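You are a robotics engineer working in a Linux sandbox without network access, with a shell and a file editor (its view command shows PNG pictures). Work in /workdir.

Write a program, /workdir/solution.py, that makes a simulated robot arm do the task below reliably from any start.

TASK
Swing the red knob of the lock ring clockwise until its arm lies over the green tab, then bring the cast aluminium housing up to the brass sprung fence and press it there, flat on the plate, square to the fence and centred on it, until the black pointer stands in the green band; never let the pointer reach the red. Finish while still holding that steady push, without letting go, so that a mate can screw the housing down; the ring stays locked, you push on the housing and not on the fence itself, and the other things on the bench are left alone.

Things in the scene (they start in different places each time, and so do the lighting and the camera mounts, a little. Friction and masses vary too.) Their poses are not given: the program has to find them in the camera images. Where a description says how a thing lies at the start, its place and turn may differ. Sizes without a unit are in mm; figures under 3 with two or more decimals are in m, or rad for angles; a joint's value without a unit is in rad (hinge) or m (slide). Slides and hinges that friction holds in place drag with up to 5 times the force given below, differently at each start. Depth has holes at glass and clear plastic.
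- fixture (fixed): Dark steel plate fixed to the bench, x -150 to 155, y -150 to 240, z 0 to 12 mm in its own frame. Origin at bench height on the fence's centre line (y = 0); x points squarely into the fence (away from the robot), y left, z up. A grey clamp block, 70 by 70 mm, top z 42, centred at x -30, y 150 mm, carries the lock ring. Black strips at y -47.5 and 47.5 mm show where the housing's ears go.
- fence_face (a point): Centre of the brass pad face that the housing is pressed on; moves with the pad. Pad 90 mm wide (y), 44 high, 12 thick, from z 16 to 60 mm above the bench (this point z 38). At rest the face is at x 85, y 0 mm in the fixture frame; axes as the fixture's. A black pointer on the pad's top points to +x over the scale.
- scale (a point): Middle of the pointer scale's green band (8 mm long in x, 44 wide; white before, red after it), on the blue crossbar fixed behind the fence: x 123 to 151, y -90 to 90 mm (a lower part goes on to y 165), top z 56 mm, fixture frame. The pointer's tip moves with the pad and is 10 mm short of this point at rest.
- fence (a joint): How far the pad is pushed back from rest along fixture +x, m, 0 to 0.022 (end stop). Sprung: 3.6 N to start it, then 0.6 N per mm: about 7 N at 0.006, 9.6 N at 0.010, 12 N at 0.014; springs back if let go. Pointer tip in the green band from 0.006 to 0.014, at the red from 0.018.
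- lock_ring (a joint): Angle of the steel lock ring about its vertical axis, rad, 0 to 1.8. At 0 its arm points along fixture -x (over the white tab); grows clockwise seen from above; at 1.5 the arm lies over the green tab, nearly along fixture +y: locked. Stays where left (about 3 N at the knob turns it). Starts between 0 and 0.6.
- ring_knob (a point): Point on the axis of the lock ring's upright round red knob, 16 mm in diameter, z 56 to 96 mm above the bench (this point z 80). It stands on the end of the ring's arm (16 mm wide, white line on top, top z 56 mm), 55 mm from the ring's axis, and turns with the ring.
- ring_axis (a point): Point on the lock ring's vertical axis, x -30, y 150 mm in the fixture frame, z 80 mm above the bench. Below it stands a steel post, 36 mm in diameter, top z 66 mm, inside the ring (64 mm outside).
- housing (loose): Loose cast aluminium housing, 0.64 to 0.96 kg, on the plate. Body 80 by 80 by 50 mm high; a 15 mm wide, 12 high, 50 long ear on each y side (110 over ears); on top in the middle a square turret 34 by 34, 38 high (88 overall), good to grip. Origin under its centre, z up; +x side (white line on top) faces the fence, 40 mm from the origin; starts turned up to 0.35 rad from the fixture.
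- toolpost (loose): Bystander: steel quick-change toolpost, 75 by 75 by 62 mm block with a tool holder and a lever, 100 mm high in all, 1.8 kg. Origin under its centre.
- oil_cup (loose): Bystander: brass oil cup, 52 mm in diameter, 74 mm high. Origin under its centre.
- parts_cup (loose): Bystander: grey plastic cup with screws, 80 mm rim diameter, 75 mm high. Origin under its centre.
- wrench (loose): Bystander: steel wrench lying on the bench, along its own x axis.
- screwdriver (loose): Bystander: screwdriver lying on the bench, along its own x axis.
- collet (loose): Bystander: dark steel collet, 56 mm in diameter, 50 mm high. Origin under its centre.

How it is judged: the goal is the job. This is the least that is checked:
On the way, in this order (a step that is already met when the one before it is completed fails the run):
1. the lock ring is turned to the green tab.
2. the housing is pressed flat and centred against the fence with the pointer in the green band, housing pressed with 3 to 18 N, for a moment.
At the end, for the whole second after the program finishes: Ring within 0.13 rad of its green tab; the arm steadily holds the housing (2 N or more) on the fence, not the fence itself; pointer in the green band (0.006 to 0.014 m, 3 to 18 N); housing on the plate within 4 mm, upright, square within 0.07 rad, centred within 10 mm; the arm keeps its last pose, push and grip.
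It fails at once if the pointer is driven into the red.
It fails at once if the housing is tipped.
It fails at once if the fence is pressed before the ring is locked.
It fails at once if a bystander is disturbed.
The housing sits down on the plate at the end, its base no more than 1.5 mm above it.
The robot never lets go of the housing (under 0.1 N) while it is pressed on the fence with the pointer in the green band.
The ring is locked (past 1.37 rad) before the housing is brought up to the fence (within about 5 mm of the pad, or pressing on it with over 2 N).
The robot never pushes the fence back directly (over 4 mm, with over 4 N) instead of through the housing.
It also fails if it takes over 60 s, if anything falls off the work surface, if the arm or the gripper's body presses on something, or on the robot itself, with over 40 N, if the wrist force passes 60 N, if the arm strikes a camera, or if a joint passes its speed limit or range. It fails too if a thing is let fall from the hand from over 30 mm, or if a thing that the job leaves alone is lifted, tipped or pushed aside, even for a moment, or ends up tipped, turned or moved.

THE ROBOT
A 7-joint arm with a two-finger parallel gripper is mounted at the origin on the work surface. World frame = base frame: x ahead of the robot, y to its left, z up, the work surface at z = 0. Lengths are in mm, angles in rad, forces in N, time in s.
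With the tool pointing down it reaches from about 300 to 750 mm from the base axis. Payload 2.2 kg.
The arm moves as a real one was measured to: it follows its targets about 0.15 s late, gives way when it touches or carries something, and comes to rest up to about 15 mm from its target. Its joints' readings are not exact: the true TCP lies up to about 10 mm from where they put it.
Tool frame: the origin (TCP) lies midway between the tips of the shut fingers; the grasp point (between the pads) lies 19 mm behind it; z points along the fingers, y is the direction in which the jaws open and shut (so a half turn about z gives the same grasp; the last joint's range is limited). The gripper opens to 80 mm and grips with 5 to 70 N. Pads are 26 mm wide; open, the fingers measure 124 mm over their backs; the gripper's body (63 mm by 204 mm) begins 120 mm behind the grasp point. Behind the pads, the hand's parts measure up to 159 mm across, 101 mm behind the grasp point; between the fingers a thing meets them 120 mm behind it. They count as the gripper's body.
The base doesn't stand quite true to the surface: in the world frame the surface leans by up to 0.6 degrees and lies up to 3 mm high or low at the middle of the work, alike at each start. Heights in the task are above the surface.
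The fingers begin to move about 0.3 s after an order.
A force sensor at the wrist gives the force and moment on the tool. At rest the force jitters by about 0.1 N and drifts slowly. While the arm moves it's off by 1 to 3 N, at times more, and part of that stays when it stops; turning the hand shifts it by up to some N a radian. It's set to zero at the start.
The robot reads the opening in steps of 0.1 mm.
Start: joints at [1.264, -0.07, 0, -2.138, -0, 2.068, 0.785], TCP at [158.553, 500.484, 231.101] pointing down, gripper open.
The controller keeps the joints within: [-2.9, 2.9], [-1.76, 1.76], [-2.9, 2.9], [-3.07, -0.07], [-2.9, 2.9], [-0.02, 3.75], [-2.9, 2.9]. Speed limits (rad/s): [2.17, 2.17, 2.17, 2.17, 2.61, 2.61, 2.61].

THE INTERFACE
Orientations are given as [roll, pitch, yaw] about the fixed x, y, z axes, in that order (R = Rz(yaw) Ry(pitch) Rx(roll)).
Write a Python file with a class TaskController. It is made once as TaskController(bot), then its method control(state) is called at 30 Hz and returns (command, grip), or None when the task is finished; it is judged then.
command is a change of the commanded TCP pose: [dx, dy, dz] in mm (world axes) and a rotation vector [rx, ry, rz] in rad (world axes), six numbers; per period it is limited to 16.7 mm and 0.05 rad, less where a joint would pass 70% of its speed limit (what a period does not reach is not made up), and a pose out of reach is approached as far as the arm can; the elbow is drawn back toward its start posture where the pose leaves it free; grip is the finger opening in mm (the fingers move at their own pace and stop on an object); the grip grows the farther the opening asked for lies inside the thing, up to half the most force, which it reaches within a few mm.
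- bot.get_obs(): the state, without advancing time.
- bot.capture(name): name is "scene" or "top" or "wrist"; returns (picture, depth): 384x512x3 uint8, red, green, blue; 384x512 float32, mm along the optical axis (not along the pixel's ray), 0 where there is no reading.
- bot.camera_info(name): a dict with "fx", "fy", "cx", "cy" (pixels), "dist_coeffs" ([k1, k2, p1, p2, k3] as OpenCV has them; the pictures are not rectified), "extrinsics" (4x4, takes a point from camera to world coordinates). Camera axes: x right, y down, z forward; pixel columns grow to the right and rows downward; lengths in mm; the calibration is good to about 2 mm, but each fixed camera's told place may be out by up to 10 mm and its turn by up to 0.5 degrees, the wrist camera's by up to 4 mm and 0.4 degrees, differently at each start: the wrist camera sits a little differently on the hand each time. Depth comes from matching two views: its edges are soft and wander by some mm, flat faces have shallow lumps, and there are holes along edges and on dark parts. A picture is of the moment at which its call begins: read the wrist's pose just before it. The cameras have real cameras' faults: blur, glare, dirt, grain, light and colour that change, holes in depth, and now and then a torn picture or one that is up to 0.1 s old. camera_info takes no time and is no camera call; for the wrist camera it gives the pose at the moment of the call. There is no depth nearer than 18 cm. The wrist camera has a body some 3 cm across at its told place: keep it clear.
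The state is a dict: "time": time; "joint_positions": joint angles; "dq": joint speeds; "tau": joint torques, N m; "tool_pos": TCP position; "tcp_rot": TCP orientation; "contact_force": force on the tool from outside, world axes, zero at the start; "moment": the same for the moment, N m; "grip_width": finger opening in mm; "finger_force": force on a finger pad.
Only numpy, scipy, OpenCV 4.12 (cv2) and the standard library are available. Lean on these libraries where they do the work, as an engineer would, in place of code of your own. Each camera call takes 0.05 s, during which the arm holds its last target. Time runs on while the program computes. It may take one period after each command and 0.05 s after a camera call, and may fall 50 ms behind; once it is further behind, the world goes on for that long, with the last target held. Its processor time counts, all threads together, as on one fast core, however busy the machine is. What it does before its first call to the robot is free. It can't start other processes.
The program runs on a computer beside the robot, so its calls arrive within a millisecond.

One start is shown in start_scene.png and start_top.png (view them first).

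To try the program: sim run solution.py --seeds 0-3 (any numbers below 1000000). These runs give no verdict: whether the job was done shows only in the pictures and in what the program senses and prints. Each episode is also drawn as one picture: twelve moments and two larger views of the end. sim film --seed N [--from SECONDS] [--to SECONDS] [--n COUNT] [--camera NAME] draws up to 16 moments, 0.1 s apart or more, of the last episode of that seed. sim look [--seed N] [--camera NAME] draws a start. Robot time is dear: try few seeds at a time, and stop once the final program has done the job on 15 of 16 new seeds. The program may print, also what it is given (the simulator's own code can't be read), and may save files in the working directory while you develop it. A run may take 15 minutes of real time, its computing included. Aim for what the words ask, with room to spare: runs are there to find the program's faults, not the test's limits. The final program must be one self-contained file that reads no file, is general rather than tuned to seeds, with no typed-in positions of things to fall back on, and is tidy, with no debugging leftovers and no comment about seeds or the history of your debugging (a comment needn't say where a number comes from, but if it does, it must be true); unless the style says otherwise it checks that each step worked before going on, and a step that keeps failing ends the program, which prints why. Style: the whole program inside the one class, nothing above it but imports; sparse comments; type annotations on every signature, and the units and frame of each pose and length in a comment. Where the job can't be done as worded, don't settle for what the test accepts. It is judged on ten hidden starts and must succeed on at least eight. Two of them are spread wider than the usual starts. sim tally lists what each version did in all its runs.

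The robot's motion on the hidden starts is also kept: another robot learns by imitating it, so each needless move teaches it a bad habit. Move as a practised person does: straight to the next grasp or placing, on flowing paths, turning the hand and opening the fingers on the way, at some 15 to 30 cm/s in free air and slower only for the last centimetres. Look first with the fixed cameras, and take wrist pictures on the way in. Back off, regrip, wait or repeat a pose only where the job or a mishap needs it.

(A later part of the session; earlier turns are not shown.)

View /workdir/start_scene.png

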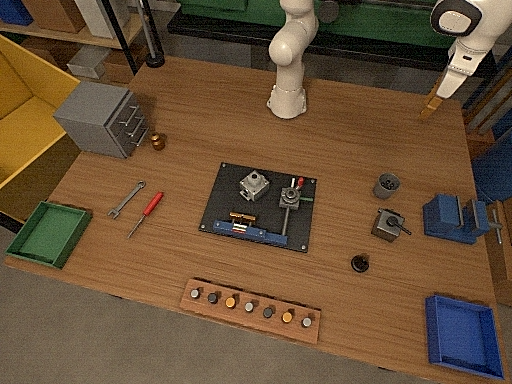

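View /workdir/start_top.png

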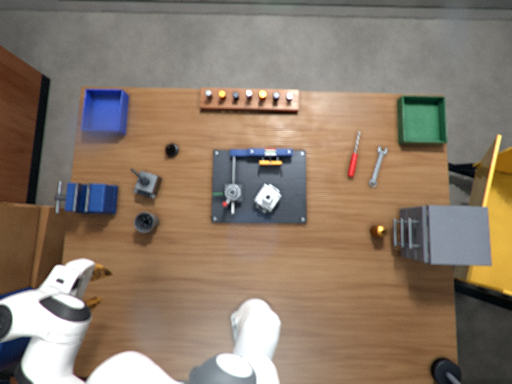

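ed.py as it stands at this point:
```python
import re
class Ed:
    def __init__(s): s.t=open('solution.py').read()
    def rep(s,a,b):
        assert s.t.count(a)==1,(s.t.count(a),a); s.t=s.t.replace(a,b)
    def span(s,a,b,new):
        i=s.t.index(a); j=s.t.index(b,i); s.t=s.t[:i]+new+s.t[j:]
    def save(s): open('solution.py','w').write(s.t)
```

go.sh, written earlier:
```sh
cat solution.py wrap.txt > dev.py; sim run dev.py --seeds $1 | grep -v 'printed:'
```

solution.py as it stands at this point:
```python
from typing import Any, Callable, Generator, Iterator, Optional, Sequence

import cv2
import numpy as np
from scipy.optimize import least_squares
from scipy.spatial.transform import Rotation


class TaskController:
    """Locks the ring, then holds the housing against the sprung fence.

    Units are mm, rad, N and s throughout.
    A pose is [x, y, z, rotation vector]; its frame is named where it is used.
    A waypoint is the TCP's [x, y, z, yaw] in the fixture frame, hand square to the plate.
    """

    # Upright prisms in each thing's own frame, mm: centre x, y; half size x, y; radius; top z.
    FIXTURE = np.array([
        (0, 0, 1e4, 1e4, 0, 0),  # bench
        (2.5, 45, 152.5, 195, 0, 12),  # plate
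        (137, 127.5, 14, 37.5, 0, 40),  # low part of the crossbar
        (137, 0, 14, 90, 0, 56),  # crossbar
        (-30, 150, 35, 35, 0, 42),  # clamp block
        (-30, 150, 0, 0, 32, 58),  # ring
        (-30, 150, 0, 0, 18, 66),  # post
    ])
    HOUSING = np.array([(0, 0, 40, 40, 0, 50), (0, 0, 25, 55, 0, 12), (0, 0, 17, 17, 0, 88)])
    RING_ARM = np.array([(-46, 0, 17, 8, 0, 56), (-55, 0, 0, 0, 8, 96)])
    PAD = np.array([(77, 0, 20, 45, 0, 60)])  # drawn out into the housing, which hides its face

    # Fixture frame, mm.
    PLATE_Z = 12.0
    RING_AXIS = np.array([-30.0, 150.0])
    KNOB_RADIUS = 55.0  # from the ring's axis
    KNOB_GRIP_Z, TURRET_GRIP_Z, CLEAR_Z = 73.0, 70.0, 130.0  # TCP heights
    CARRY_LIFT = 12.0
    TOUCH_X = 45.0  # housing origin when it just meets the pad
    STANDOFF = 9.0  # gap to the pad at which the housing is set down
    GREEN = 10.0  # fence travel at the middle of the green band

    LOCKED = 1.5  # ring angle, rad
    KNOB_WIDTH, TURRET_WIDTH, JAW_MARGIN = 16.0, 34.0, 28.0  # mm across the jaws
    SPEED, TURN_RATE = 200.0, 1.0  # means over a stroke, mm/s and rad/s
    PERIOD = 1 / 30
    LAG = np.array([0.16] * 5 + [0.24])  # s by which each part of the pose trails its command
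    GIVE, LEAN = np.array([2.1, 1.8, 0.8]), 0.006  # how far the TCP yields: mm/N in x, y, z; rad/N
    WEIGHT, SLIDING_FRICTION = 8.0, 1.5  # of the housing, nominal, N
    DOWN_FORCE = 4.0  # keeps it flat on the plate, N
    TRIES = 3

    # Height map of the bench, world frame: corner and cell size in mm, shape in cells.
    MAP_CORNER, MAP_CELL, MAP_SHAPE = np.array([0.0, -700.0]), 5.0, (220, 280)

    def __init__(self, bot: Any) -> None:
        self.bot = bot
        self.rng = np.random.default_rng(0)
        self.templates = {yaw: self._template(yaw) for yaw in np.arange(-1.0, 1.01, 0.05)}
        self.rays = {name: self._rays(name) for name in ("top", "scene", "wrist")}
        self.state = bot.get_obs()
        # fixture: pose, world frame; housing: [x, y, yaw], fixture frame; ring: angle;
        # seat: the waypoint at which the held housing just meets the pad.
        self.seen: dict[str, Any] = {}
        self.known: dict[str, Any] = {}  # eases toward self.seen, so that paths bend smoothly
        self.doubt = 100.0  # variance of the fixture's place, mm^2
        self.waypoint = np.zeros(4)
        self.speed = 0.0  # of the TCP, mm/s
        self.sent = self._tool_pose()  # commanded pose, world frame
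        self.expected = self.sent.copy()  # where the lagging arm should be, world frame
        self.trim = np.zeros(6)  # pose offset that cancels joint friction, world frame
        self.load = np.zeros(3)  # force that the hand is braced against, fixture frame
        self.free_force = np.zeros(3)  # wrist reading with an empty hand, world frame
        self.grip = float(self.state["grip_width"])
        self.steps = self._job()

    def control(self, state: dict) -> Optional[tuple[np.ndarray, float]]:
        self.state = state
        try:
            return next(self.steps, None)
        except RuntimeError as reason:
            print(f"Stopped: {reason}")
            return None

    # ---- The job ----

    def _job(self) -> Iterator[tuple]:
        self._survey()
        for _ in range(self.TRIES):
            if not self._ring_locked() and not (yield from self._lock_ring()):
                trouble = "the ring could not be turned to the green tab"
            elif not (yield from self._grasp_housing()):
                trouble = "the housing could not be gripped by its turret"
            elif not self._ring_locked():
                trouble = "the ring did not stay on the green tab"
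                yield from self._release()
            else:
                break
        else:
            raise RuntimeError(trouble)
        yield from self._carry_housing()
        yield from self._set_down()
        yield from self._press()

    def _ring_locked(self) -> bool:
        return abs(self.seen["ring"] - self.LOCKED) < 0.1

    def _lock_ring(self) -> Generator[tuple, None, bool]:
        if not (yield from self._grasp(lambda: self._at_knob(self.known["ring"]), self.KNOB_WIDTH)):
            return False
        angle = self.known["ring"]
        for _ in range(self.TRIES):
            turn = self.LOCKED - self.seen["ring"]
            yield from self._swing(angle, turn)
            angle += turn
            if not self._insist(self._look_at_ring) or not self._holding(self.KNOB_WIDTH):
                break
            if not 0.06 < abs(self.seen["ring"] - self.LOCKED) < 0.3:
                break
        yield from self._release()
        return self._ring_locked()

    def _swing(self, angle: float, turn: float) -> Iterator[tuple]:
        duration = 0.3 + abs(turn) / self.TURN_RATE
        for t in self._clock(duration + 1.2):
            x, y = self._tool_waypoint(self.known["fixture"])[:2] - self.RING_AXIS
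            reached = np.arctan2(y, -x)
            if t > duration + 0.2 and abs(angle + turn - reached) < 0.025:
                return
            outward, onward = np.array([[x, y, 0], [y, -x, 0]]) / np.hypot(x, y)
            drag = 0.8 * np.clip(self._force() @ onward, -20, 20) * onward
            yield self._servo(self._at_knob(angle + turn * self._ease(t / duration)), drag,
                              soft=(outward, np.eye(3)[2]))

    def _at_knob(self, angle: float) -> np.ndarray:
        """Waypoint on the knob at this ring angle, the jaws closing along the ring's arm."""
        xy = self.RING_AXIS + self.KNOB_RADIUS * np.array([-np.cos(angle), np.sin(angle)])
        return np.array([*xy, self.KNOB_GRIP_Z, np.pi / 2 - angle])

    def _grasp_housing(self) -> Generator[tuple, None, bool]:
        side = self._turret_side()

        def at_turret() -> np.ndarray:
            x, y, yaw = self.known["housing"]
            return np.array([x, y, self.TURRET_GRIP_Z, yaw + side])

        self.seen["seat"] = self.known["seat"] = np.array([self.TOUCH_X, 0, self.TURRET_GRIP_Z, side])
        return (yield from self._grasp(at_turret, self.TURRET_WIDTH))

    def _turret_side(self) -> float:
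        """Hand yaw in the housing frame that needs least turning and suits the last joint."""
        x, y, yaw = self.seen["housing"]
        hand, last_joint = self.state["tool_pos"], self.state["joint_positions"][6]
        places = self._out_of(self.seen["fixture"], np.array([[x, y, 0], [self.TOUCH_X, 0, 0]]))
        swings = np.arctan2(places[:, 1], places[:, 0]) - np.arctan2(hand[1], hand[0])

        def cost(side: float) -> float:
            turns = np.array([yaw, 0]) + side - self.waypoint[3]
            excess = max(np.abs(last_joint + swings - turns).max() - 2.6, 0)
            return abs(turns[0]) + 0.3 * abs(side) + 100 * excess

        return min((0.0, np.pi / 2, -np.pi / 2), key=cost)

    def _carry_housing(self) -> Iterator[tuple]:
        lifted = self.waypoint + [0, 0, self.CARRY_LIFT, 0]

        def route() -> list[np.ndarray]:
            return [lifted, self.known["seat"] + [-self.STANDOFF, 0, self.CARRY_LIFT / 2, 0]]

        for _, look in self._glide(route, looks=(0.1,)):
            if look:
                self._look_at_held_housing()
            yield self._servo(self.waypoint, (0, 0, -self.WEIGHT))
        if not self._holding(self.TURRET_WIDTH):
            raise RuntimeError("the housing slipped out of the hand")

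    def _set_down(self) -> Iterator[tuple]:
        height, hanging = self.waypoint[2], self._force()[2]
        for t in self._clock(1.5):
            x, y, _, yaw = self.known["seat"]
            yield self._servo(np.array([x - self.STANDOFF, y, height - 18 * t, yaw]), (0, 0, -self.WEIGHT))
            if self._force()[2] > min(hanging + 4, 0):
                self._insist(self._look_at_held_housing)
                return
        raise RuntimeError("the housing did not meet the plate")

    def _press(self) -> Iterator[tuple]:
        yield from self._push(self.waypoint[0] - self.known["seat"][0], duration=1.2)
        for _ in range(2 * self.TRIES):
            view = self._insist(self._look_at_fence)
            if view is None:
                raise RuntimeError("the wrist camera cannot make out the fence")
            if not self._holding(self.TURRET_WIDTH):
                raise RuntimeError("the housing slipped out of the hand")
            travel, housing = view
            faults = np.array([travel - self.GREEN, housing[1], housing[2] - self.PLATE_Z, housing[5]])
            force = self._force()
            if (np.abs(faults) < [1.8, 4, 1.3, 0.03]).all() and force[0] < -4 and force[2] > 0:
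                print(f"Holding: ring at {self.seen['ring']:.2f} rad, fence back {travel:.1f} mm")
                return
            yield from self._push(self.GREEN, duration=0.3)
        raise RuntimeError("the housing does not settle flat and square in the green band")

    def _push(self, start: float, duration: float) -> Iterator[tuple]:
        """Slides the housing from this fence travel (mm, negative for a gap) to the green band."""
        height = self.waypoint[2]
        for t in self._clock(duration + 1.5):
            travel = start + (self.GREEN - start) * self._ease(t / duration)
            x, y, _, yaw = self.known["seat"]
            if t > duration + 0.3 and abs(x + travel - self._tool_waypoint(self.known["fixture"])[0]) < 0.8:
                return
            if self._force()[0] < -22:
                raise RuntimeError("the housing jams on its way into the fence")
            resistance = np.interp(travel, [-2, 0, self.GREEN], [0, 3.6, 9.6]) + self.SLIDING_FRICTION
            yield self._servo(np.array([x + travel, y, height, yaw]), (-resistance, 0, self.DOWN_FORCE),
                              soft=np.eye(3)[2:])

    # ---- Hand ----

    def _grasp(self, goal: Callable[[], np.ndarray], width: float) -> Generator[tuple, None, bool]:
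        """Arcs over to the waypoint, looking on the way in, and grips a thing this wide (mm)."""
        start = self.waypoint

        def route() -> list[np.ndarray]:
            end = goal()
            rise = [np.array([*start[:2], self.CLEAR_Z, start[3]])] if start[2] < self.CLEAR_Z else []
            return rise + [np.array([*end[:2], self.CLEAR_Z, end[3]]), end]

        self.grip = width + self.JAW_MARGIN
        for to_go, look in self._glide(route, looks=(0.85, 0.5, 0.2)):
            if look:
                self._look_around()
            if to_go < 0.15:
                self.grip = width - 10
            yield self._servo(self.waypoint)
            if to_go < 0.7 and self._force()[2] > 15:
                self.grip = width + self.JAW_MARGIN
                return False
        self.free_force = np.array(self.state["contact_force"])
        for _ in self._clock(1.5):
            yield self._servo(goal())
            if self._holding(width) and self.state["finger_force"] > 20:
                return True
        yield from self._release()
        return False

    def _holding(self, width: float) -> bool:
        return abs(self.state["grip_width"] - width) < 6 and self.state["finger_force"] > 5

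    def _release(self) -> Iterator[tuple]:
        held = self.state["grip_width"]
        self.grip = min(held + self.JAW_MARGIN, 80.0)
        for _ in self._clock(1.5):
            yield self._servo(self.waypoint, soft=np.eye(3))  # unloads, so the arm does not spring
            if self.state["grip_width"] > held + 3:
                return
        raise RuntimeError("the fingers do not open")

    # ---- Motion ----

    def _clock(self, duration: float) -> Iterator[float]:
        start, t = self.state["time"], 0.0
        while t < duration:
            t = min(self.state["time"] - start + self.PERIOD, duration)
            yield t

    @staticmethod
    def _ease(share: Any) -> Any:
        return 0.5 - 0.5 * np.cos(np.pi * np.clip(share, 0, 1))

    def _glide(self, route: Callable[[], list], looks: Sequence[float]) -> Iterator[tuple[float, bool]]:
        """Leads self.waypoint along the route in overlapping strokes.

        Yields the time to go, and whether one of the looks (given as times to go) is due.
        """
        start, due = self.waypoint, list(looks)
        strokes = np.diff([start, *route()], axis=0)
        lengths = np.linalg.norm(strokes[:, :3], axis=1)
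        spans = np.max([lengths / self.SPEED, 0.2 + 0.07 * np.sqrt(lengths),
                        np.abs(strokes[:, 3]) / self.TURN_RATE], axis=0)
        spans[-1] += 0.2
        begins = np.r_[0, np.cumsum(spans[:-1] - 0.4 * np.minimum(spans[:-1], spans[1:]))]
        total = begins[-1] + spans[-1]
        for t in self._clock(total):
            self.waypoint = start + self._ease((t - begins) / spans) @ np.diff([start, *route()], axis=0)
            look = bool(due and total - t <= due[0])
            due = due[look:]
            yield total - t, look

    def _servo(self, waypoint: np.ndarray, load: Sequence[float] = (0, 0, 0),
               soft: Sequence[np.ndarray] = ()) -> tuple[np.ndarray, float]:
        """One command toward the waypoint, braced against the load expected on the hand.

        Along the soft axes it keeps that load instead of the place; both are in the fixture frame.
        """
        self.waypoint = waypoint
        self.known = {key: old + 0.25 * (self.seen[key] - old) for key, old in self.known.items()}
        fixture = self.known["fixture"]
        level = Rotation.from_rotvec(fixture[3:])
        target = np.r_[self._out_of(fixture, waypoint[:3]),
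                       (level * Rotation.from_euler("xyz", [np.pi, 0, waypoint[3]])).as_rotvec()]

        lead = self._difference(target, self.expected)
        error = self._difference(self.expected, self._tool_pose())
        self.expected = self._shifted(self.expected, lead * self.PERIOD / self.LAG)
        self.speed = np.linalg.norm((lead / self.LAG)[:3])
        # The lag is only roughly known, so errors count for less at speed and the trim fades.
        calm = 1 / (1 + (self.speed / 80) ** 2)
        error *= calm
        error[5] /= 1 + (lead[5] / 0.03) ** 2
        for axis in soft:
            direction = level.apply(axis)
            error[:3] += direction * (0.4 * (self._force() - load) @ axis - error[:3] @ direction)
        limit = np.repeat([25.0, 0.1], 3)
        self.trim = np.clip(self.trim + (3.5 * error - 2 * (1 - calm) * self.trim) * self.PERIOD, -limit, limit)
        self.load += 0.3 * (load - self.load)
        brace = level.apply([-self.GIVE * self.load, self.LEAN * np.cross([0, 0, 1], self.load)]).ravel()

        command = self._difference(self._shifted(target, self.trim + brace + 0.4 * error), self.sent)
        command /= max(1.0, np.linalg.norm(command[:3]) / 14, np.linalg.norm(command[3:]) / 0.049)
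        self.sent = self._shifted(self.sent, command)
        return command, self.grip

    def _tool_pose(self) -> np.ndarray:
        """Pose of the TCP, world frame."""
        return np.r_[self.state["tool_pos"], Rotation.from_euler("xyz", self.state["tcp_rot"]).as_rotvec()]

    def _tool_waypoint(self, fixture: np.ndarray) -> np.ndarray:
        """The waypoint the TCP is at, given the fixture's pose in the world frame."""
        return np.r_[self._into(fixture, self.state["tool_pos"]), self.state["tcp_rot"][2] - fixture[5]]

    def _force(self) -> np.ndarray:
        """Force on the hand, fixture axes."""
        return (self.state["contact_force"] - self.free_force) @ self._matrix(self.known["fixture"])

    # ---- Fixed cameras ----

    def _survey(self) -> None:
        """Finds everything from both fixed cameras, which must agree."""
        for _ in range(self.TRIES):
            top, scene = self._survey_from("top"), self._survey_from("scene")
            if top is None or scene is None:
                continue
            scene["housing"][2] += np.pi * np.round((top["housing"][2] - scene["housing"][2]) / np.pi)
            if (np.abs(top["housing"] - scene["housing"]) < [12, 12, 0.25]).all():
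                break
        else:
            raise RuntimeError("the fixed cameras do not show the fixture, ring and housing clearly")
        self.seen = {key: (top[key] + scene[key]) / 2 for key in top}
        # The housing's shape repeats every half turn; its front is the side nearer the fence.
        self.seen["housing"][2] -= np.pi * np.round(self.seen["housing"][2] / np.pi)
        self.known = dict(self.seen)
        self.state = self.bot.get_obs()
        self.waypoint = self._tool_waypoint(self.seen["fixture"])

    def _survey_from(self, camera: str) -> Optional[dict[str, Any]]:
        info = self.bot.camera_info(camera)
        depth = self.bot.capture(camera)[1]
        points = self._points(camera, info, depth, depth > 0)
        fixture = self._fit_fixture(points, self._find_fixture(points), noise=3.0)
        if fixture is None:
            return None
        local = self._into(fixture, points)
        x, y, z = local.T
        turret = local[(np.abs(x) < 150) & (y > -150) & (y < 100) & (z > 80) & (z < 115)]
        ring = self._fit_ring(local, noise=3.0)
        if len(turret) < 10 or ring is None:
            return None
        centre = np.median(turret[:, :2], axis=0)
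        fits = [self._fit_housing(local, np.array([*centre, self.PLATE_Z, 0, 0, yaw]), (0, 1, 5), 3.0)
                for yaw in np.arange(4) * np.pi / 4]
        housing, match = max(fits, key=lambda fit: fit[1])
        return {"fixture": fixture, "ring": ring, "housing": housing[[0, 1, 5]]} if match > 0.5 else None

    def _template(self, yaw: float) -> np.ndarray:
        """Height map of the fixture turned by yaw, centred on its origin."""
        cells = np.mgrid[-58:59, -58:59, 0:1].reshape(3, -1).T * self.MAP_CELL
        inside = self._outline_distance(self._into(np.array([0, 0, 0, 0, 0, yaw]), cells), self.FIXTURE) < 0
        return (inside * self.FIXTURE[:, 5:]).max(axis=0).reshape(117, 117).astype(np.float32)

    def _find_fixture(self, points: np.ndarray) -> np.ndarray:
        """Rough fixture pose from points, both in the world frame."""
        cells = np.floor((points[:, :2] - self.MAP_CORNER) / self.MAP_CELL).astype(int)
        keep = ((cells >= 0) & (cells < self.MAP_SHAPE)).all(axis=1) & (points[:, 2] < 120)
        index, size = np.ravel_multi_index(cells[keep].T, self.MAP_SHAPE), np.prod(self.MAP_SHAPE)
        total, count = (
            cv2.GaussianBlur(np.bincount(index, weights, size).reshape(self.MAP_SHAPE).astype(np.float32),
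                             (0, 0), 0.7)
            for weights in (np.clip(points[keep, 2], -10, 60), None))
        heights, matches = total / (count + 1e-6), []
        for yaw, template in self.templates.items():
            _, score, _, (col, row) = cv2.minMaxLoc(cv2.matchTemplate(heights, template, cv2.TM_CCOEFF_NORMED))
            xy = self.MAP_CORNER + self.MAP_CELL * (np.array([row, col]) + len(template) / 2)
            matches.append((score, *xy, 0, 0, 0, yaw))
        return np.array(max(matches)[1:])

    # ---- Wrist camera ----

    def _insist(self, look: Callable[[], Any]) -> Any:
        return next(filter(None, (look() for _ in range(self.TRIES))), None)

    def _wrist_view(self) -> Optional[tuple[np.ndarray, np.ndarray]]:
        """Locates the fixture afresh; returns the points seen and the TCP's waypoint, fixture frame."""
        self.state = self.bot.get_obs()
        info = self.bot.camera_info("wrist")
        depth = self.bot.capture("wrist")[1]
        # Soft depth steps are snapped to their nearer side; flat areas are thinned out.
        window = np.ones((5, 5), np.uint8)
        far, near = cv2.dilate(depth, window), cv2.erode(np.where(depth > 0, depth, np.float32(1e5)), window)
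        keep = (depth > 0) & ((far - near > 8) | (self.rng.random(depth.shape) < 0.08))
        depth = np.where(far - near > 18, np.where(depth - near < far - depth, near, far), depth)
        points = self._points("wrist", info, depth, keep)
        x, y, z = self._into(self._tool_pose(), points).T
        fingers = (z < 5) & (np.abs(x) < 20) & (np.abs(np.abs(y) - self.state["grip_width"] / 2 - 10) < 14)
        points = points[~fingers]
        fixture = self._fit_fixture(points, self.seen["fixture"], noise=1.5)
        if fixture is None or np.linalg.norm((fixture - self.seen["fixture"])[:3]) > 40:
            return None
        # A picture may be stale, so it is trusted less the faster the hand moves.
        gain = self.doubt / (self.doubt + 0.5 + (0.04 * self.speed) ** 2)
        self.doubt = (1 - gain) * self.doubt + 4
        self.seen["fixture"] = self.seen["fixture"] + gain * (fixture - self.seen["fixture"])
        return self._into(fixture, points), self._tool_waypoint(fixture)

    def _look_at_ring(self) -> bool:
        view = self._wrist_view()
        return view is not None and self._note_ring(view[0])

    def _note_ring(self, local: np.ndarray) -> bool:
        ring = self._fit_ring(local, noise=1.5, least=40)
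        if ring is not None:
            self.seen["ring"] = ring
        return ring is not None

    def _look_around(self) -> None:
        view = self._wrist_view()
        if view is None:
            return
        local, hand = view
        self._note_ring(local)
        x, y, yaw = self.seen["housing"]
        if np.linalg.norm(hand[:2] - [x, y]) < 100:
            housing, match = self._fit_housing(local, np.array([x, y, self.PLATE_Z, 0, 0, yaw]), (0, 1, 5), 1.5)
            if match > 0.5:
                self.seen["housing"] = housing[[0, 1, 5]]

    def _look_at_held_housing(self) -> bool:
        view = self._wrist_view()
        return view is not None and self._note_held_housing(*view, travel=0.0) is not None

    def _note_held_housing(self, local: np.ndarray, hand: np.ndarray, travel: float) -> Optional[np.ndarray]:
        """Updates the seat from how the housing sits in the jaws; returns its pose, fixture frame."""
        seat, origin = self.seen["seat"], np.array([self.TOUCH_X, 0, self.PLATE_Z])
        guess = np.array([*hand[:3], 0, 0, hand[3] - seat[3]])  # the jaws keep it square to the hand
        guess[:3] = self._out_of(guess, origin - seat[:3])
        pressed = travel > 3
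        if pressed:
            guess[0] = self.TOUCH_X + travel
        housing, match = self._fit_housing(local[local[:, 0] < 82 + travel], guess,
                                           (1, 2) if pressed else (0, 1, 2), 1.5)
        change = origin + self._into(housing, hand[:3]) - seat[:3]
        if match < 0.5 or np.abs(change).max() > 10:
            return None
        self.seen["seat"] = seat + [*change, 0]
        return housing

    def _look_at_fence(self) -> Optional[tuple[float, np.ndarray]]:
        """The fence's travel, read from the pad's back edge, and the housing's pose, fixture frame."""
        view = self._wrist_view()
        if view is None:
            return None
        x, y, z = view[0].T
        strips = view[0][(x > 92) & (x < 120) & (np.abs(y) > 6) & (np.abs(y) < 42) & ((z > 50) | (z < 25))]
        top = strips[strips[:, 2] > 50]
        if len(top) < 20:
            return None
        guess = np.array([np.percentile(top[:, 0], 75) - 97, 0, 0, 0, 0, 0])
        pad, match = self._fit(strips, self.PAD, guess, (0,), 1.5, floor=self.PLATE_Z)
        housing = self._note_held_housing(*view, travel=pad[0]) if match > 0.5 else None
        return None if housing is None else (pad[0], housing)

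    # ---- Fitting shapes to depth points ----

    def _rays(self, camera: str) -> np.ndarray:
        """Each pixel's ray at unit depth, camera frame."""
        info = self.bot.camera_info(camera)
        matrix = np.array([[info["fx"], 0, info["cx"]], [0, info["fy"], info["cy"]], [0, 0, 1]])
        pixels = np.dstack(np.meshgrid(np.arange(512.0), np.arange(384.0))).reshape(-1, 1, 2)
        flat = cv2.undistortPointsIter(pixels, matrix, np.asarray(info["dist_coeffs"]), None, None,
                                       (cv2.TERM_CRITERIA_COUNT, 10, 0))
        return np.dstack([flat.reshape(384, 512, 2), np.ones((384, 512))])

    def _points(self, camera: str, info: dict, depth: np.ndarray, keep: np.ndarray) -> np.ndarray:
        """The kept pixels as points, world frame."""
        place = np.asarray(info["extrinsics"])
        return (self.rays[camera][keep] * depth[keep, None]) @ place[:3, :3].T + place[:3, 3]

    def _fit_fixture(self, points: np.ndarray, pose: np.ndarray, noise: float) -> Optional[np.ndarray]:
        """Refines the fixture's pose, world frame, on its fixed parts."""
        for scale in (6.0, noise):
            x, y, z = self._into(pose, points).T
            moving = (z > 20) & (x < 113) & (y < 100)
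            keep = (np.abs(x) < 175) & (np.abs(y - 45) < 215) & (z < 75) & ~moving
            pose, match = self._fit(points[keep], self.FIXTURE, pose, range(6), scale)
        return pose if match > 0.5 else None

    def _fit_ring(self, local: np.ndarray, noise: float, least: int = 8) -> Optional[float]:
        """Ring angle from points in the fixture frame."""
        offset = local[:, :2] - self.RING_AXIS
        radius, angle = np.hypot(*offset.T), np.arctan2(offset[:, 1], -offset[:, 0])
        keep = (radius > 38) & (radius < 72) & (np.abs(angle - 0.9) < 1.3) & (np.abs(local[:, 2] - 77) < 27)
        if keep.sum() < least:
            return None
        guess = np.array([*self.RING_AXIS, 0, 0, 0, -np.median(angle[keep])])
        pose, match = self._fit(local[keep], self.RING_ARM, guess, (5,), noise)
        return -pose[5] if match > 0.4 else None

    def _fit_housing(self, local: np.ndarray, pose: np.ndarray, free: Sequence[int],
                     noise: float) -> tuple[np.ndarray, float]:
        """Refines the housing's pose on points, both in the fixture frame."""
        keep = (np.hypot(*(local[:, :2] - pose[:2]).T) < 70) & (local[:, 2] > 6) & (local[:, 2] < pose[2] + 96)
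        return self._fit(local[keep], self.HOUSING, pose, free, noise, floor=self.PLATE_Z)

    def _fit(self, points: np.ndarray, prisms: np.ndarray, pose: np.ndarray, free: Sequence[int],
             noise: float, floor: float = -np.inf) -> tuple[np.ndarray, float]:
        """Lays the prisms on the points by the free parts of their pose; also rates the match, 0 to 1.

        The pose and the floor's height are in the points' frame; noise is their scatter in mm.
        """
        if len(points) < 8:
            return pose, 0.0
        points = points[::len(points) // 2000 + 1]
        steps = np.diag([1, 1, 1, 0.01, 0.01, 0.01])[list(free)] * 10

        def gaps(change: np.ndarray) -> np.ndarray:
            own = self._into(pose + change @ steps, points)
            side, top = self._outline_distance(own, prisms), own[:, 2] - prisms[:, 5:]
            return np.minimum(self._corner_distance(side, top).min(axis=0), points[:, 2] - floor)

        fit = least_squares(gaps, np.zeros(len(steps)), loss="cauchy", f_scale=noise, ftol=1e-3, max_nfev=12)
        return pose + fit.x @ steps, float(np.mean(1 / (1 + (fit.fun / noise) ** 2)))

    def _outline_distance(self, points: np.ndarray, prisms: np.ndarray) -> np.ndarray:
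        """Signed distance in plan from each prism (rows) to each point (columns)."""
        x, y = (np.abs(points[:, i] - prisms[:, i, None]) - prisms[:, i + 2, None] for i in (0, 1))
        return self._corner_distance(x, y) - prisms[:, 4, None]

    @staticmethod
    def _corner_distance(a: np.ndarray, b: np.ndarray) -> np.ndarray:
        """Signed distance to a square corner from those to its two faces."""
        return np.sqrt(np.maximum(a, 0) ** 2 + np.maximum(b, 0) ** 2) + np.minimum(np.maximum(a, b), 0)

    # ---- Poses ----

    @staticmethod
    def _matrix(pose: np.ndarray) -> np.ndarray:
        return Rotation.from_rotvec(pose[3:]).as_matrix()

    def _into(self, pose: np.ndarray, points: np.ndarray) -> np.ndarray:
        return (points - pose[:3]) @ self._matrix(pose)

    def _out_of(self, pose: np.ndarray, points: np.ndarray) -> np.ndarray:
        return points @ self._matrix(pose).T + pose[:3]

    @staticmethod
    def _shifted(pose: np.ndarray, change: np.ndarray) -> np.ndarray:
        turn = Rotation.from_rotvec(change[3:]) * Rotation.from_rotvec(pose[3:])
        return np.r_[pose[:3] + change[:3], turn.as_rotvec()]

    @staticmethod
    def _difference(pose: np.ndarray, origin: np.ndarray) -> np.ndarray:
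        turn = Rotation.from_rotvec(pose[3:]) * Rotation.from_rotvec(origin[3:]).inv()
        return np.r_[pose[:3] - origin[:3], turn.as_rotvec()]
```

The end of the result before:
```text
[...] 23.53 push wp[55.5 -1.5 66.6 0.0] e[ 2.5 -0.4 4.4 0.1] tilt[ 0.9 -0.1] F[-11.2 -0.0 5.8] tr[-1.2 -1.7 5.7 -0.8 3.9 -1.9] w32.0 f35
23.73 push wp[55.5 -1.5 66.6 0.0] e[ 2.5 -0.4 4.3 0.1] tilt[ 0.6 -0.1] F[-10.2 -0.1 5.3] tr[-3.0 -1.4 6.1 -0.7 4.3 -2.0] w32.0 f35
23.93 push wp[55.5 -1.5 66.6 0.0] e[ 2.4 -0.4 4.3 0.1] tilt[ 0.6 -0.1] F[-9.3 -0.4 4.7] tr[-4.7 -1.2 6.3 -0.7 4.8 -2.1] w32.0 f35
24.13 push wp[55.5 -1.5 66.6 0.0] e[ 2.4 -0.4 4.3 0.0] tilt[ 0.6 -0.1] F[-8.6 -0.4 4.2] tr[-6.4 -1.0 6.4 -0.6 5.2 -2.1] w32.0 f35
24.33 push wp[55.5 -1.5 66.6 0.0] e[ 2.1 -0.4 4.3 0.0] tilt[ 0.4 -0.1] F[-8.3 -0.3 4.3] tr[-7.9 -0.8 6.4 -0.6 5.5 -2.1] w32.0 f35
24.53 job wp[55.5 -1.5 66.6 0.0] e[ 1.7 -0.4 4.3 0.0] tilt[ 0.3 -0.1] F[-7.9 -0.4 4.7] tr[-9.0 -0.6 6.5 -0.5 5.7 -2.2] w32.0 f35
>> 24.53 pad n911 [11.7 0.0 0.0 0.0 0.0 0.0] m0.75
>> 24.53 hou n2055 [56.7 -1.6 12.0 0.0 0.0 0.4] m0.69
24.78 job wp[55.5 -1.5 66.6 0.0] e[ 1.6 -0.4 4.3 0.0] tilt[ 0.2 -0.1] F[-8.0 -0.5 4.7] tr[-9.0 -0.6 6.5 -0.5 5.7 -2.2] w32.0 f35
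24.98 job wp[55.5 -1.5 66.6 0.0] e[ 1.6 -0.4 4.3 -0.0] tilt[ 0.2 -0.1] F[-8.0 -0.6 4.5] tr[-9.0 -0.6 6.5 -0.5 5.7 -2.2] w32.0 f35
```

```bash
cd /workdir; python3 - <<'E'
from ed import Ed
e=Ed()
e.span('        for _ in range(self.TRIES):\n            if not self._ring_locked()','        yield from self._carry','''        for _ in range(self.TRIES):
            if not self._ring_locked():
                yield from self._lock_ring()
            if self._ring_locked() and (yield from self._grasp_housing()):
                break
        else:
            raise RuntimeError("the housing could not be gripped by its turret" if self._ring_locked()
                               else "the ring could not be turned to the green tab")
''')
e.span('    def _lock_ring','    def _at_knob','''    def _lock_ring(self) -> Iterator[tuple]:
        if not (yield from self._grasp(lambda: self._at_knob(self.known["ring"]), self.KNOB_WIDTH)):
            return
        start = self.known["ring"]
        turn = self.LOCKED - start
        duration = 0.3 + abs(turn) / self.TURN_RATE
        for t, look in self._clock(duration + 2.0, looks=(duration - 0.25,)):
            if look:
                self._wrist_view()
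            x, y = self._tool_waypoint(self.known["fixture"])[:2] - self.RING_AXIS
            if not self._holding(self.KNOB_WIDTH):
                break
            self.seen["ring"] = np.arctan2(y, -x)  # the fingers hide the knob; it is looked at after
            if t > duration - 0.1 and np.sign(turn) * (self.LOCKED - self.seen["ring"]) < 0.03:
                break
            outward, onward = np.array([[x, y, 0], [y, -x, 0]]) / np.hypot(x, y)
            drag = 0.7 * np.clip(self._force() @ onward, -22, 22) * onward
            yield self._servo(self._at_knob(start + turn * self._ease(t / duration)), drag,
                              soft=(outward, np.eye(3)[2]))
        yield from self._release()

''')
e.rep('looks=(0.1,)','looks=(-0.1,)')
e.rep("        for _, look in self._glide(route, looks=(-0.1,))","        for _, look in self._glide(route, looks=(-0.1,))")
e.rep("self.CARRY_LIFT / 2","4")
e.rep("CARRY_LIFT = 12.0","CARRY_LIFT = 10.0")
e.rep("        for t in self._clock(1.5):","        for t, _ in self._clock(1.5):")
e.span('        for t in self._clock(duration + 1.5)','    # ---- Hand','''        for t, _ in self._clock(duration + 1.5):
            travel = start + (self.GREEN - start) * self._ease(t / duration)
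            x, y, _, yaw = self.known["seat"]
            if t > duration - 0.2 and direction * shortfall() < 1.0:
                break
            if self._force()[0] < -20:
                raise RuntimeError("the housing jams on its way into the fence")
            spring = np.interp(travel, [-2, 0, self.GREEN], [0, 3.6, 9.6])
            yield self._servo(np.array([x + travel, y, height, yaw]), (-spring, 0, self.DOWN_FORCE),
                              soft=np.eye(3)[2:])
        for _ in self._clock(0.3):
            yield np.zeros(6), self.grip
        self.expected, self.speed = self._tool_pose(), 0.0

''')
e.rep('''        height = self.waypoint[2]
        for t, _''','''        def shortfall() -> float:
            return self.seen["seat"][0] + self.GREEN - self._tool_waypoint(self.seen["fixture"])[0]

        height, direction = self.waypoint[2], np.sign(shortfall())
        for t, _''')
e.rep("    WEIGHT, SLIDING_FRICTION = 8.0, 1.5  # of the housing, nominal, N","    WEIGHT = 8.0  # of the housing, nominal, N")
e.rep("[1.8, 4, 1.3, 0.03]","[2, 4, 1.0, 0.03]")
e.span('        self.grip = width + self.JAW_MARGIN\n        for to_go','        self.free_force = np.array','''        opening, was_locked = width + self.JAW_MARGIN, self._ring_locked()
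        looks = (0.65,) * int(was_locked) + (-0.85, -0.5, -0.2)
        for to_go, look in self._glide(route, looks):
            if look:
                self._look_around()
            if self._force()[2] > 15 or (was_locked and not self._ring_locked()):
                self.grip = opening
                return False
            self.grip = opening if to_go > 0.15 else width - 10  # the fingers start late
            yield self._servo(self.waypoint)
''')
e.span('    def _clock','    @staticmethod','''    def _clock(self, duration: float, looks: Sequence[float] = ()) -> Iterator[tuple[float, bool]]:
        """Yields the time, and whether a look is due; negative look times count from the end."""
        start, t = self.state["time"], 0.0
        while t < duration:
            before, t = t, min(self.state["time"] - start + self.PERIOD, duration)
            yield t, any(before < look % duration <= t for look in looks)

''')
e.rep("Yields the time to go, and whether one of the looks (given as times to go) is due.","Yields the time to go, and whether a look is due.")
e.rep("start, due = self.waypoint, list(looks)","start = self.waypoint")
e.rep("for t in self._clock(total):","for t, look in self._clock(total, looks):")
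e.span("            look = bool(due","            yield total","")
e.span('    def _look_at_ring','    def _look_around','')
e.rep('''        self._note_ring(local)
''','''        ring = self._fit_ring(local, noise=1.5, least=250)
        if ring is not None:
            self.seen["ring"] = ring
''')
e.rep("if match > 0.4 else","if match > 0.5 else")
e.save()
E
cat > summ.py <<'E'
import pickle,sys,glob,os,numpy as np,itertools
np.set_printoptions(precision=1,suppress=True,linewidth=220)
for f in sorted(glob.glob('d/r_*'),key=os.path.getmtime)[-int(sys.argv[1]):]:
    log,fits,sh=pickle.load(open(f,'rb'))
    G=[(k,list(g)) for k,g in itertools.groupby(log,key=lambda l:l[1])]
    print(f[2:-4],' '.join('%s %.1f(%.0fN)'%(k[1:6],g[-1][0]-g[0][0],max(np.linalg.norm(l[5]) for l in g)) for k,g in G),'q7 %.2f'%max(abs(l[9][6]) for l in log))
    print('    ring',' '.join('%.2f/%d/%.0f'%(-x[3][5],x[2],100*x[4]) for x in fits if x[1]=='ring'),'| pad',' '.join('%.1f'%x[3][0] for x in fits if x[1]=='pad'),'| minmatch',[round(min(x[4] for x in fits if x[1]==k),2) for k in('fix','hou')])
E
sh go.sh 0-3 | grep -v drawn; python3 summ.py 4
```

```text
seed 0: ran (16.89 s, 0.39 s of it while the program computed)
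  peaks (forces smoothed over 0.04 s; joint_speed as a share of its limit): {'wrist_N': 15.78, 'joint_speed': 0.51}
    Holding: ring at 1.47 rad, fence back 8.3 mm
    r_566_-51 T 14.4 after: ('8.7', array([53.65,  0.3 , 12.05,  0.  ,  0.  , -0.19])) F [-7.75  1.7   4.17] seat [45.2   1.21 69.98  1.57] h0 [-43.24  14.61  -1.17]
seed 1: ran (14.12 s, 0.25 s of it while the program computed)
  peaks (forces smoothed over 0.04 s; joint_speed as a share of its limit): {'wrist_N': 14.76, 'joint_speed': 0.65}
    Holding: ring at 1.47 rad, fence back 9.9 mm
    r_572_11 T 11.7 after: ('10.2', array([55.24, -0.08, 11.79,  0.  ,  0.  ,  0.08])) F [-12.73  -0.12   7.87] seat [46.56 -4.06 70.45  0.  ] h0 [-74.57  30.56   1.  ]
seed 2: ran (14.42 s, 0.33 s of it while the program computed)
  peaks (forces smoothed over 0.04 s; joint_speed as a share of its limit): {'wrist_N': 13.97, 'joint_speed': 0.49}
    Holding: ring at 1.50 rad, fence back 10.8 mm
    r_578_-17 T 12.0 after: ('10.4', array([55.36,  0.51, 12.  ,  0.  ,  0.  , -0.25])) F [-11.5   -0.29   8.06] seat [46.82 -0.79 71.24  0.  ] h0 [-60.3  -10.26   0.43]
seed 3: ran (14.22 s, 0.22 s of it while the program computed)
  peaks (forces smoothed over 0.04 s; joint_speed as a share of its limit): {'wrist_N': 15.27, 'joint_speed': 0.47}
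    Holding: ring at 1.49 rad, fence back 10.4 mm
    r_530_-88 T 11.8 after: ('10.0', array([54.98,  1.37, 12.02,  0.  ,  0.  , -0.05])) F [-12.     1.57   9.14] seat [46.27 -1.62 71.72  0.  ] h0 [-25.67 -23.34   0.13]
4 run
r_530_-88 grasp 3.9(2N) lock_ 1.4(11N) relea 0.3(9N) grasp 2.8(3N) carry 1.2(7N) set_d 0.5(7N) push 1.4(15N) job 1.1(15N) q7 0.90
    ring 0.53/17/68 0.37/36/71 0.45/332/62 0.46/504/68 0.45/636/77 1.48/559/73 1.49/549/68 1.49/439/60 1.49/451/61 | pad 10.4 10.0 | minmatch [0.66, 0.57]
r_578_-17 grasp 3.9(3N) lock_ 1.6(12N) relea 0.3(10N) grasp 2.7(3N) carry 1.3(9N) set_d 0.3(8N) push 1.4(14N) job 1.1(14N) q7 1.18
    ring 0.18/30/75 0.26/34/70 0.17/410/64 0.18/534/69 0.17/650/71 1.49/553/69 1.50/547/67 1.48/462/63 1.50/304/66 | pad 10.8 10.4 | minmatch [0.65, 0.6]
r_572_11 grasp 3.8(7N) lock_ 1.4(8N) relea 0.3(5N) grasp 2.6(4N) carry 1.4(9N) set_d 0.4(9N) push 1.4(14N) job 1.1(15N) q7 0.83
    ring 0.30/23/74 0.22/33/66 0.35/536/71 0.33/673/73 1.49/553/70 1.49/498/71 1.45/567/72 1.47/290/76 | pad 9.9 10.2 | minmatch [0.66, 0.58]
r_566_-51 grasp 4.1(6N) lock_ 1.5(16N) relea 0.3(13N) grasp 2.7(3N) carry 1.6(9N) set_d 0.3(7N) push 3.6(15N) job 1.1(9N) q7 1.16
    ring 0.34/35/69 0.28/48/73 0.34/494/68 0.35/493/73 0.33/635/73 1.47/567/71 1.47/558/70 1.47/477/66 1.47/463/64 | pad 20.7 13.4 8.3 8.7 | minmatch [0.67, 0.55]
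```

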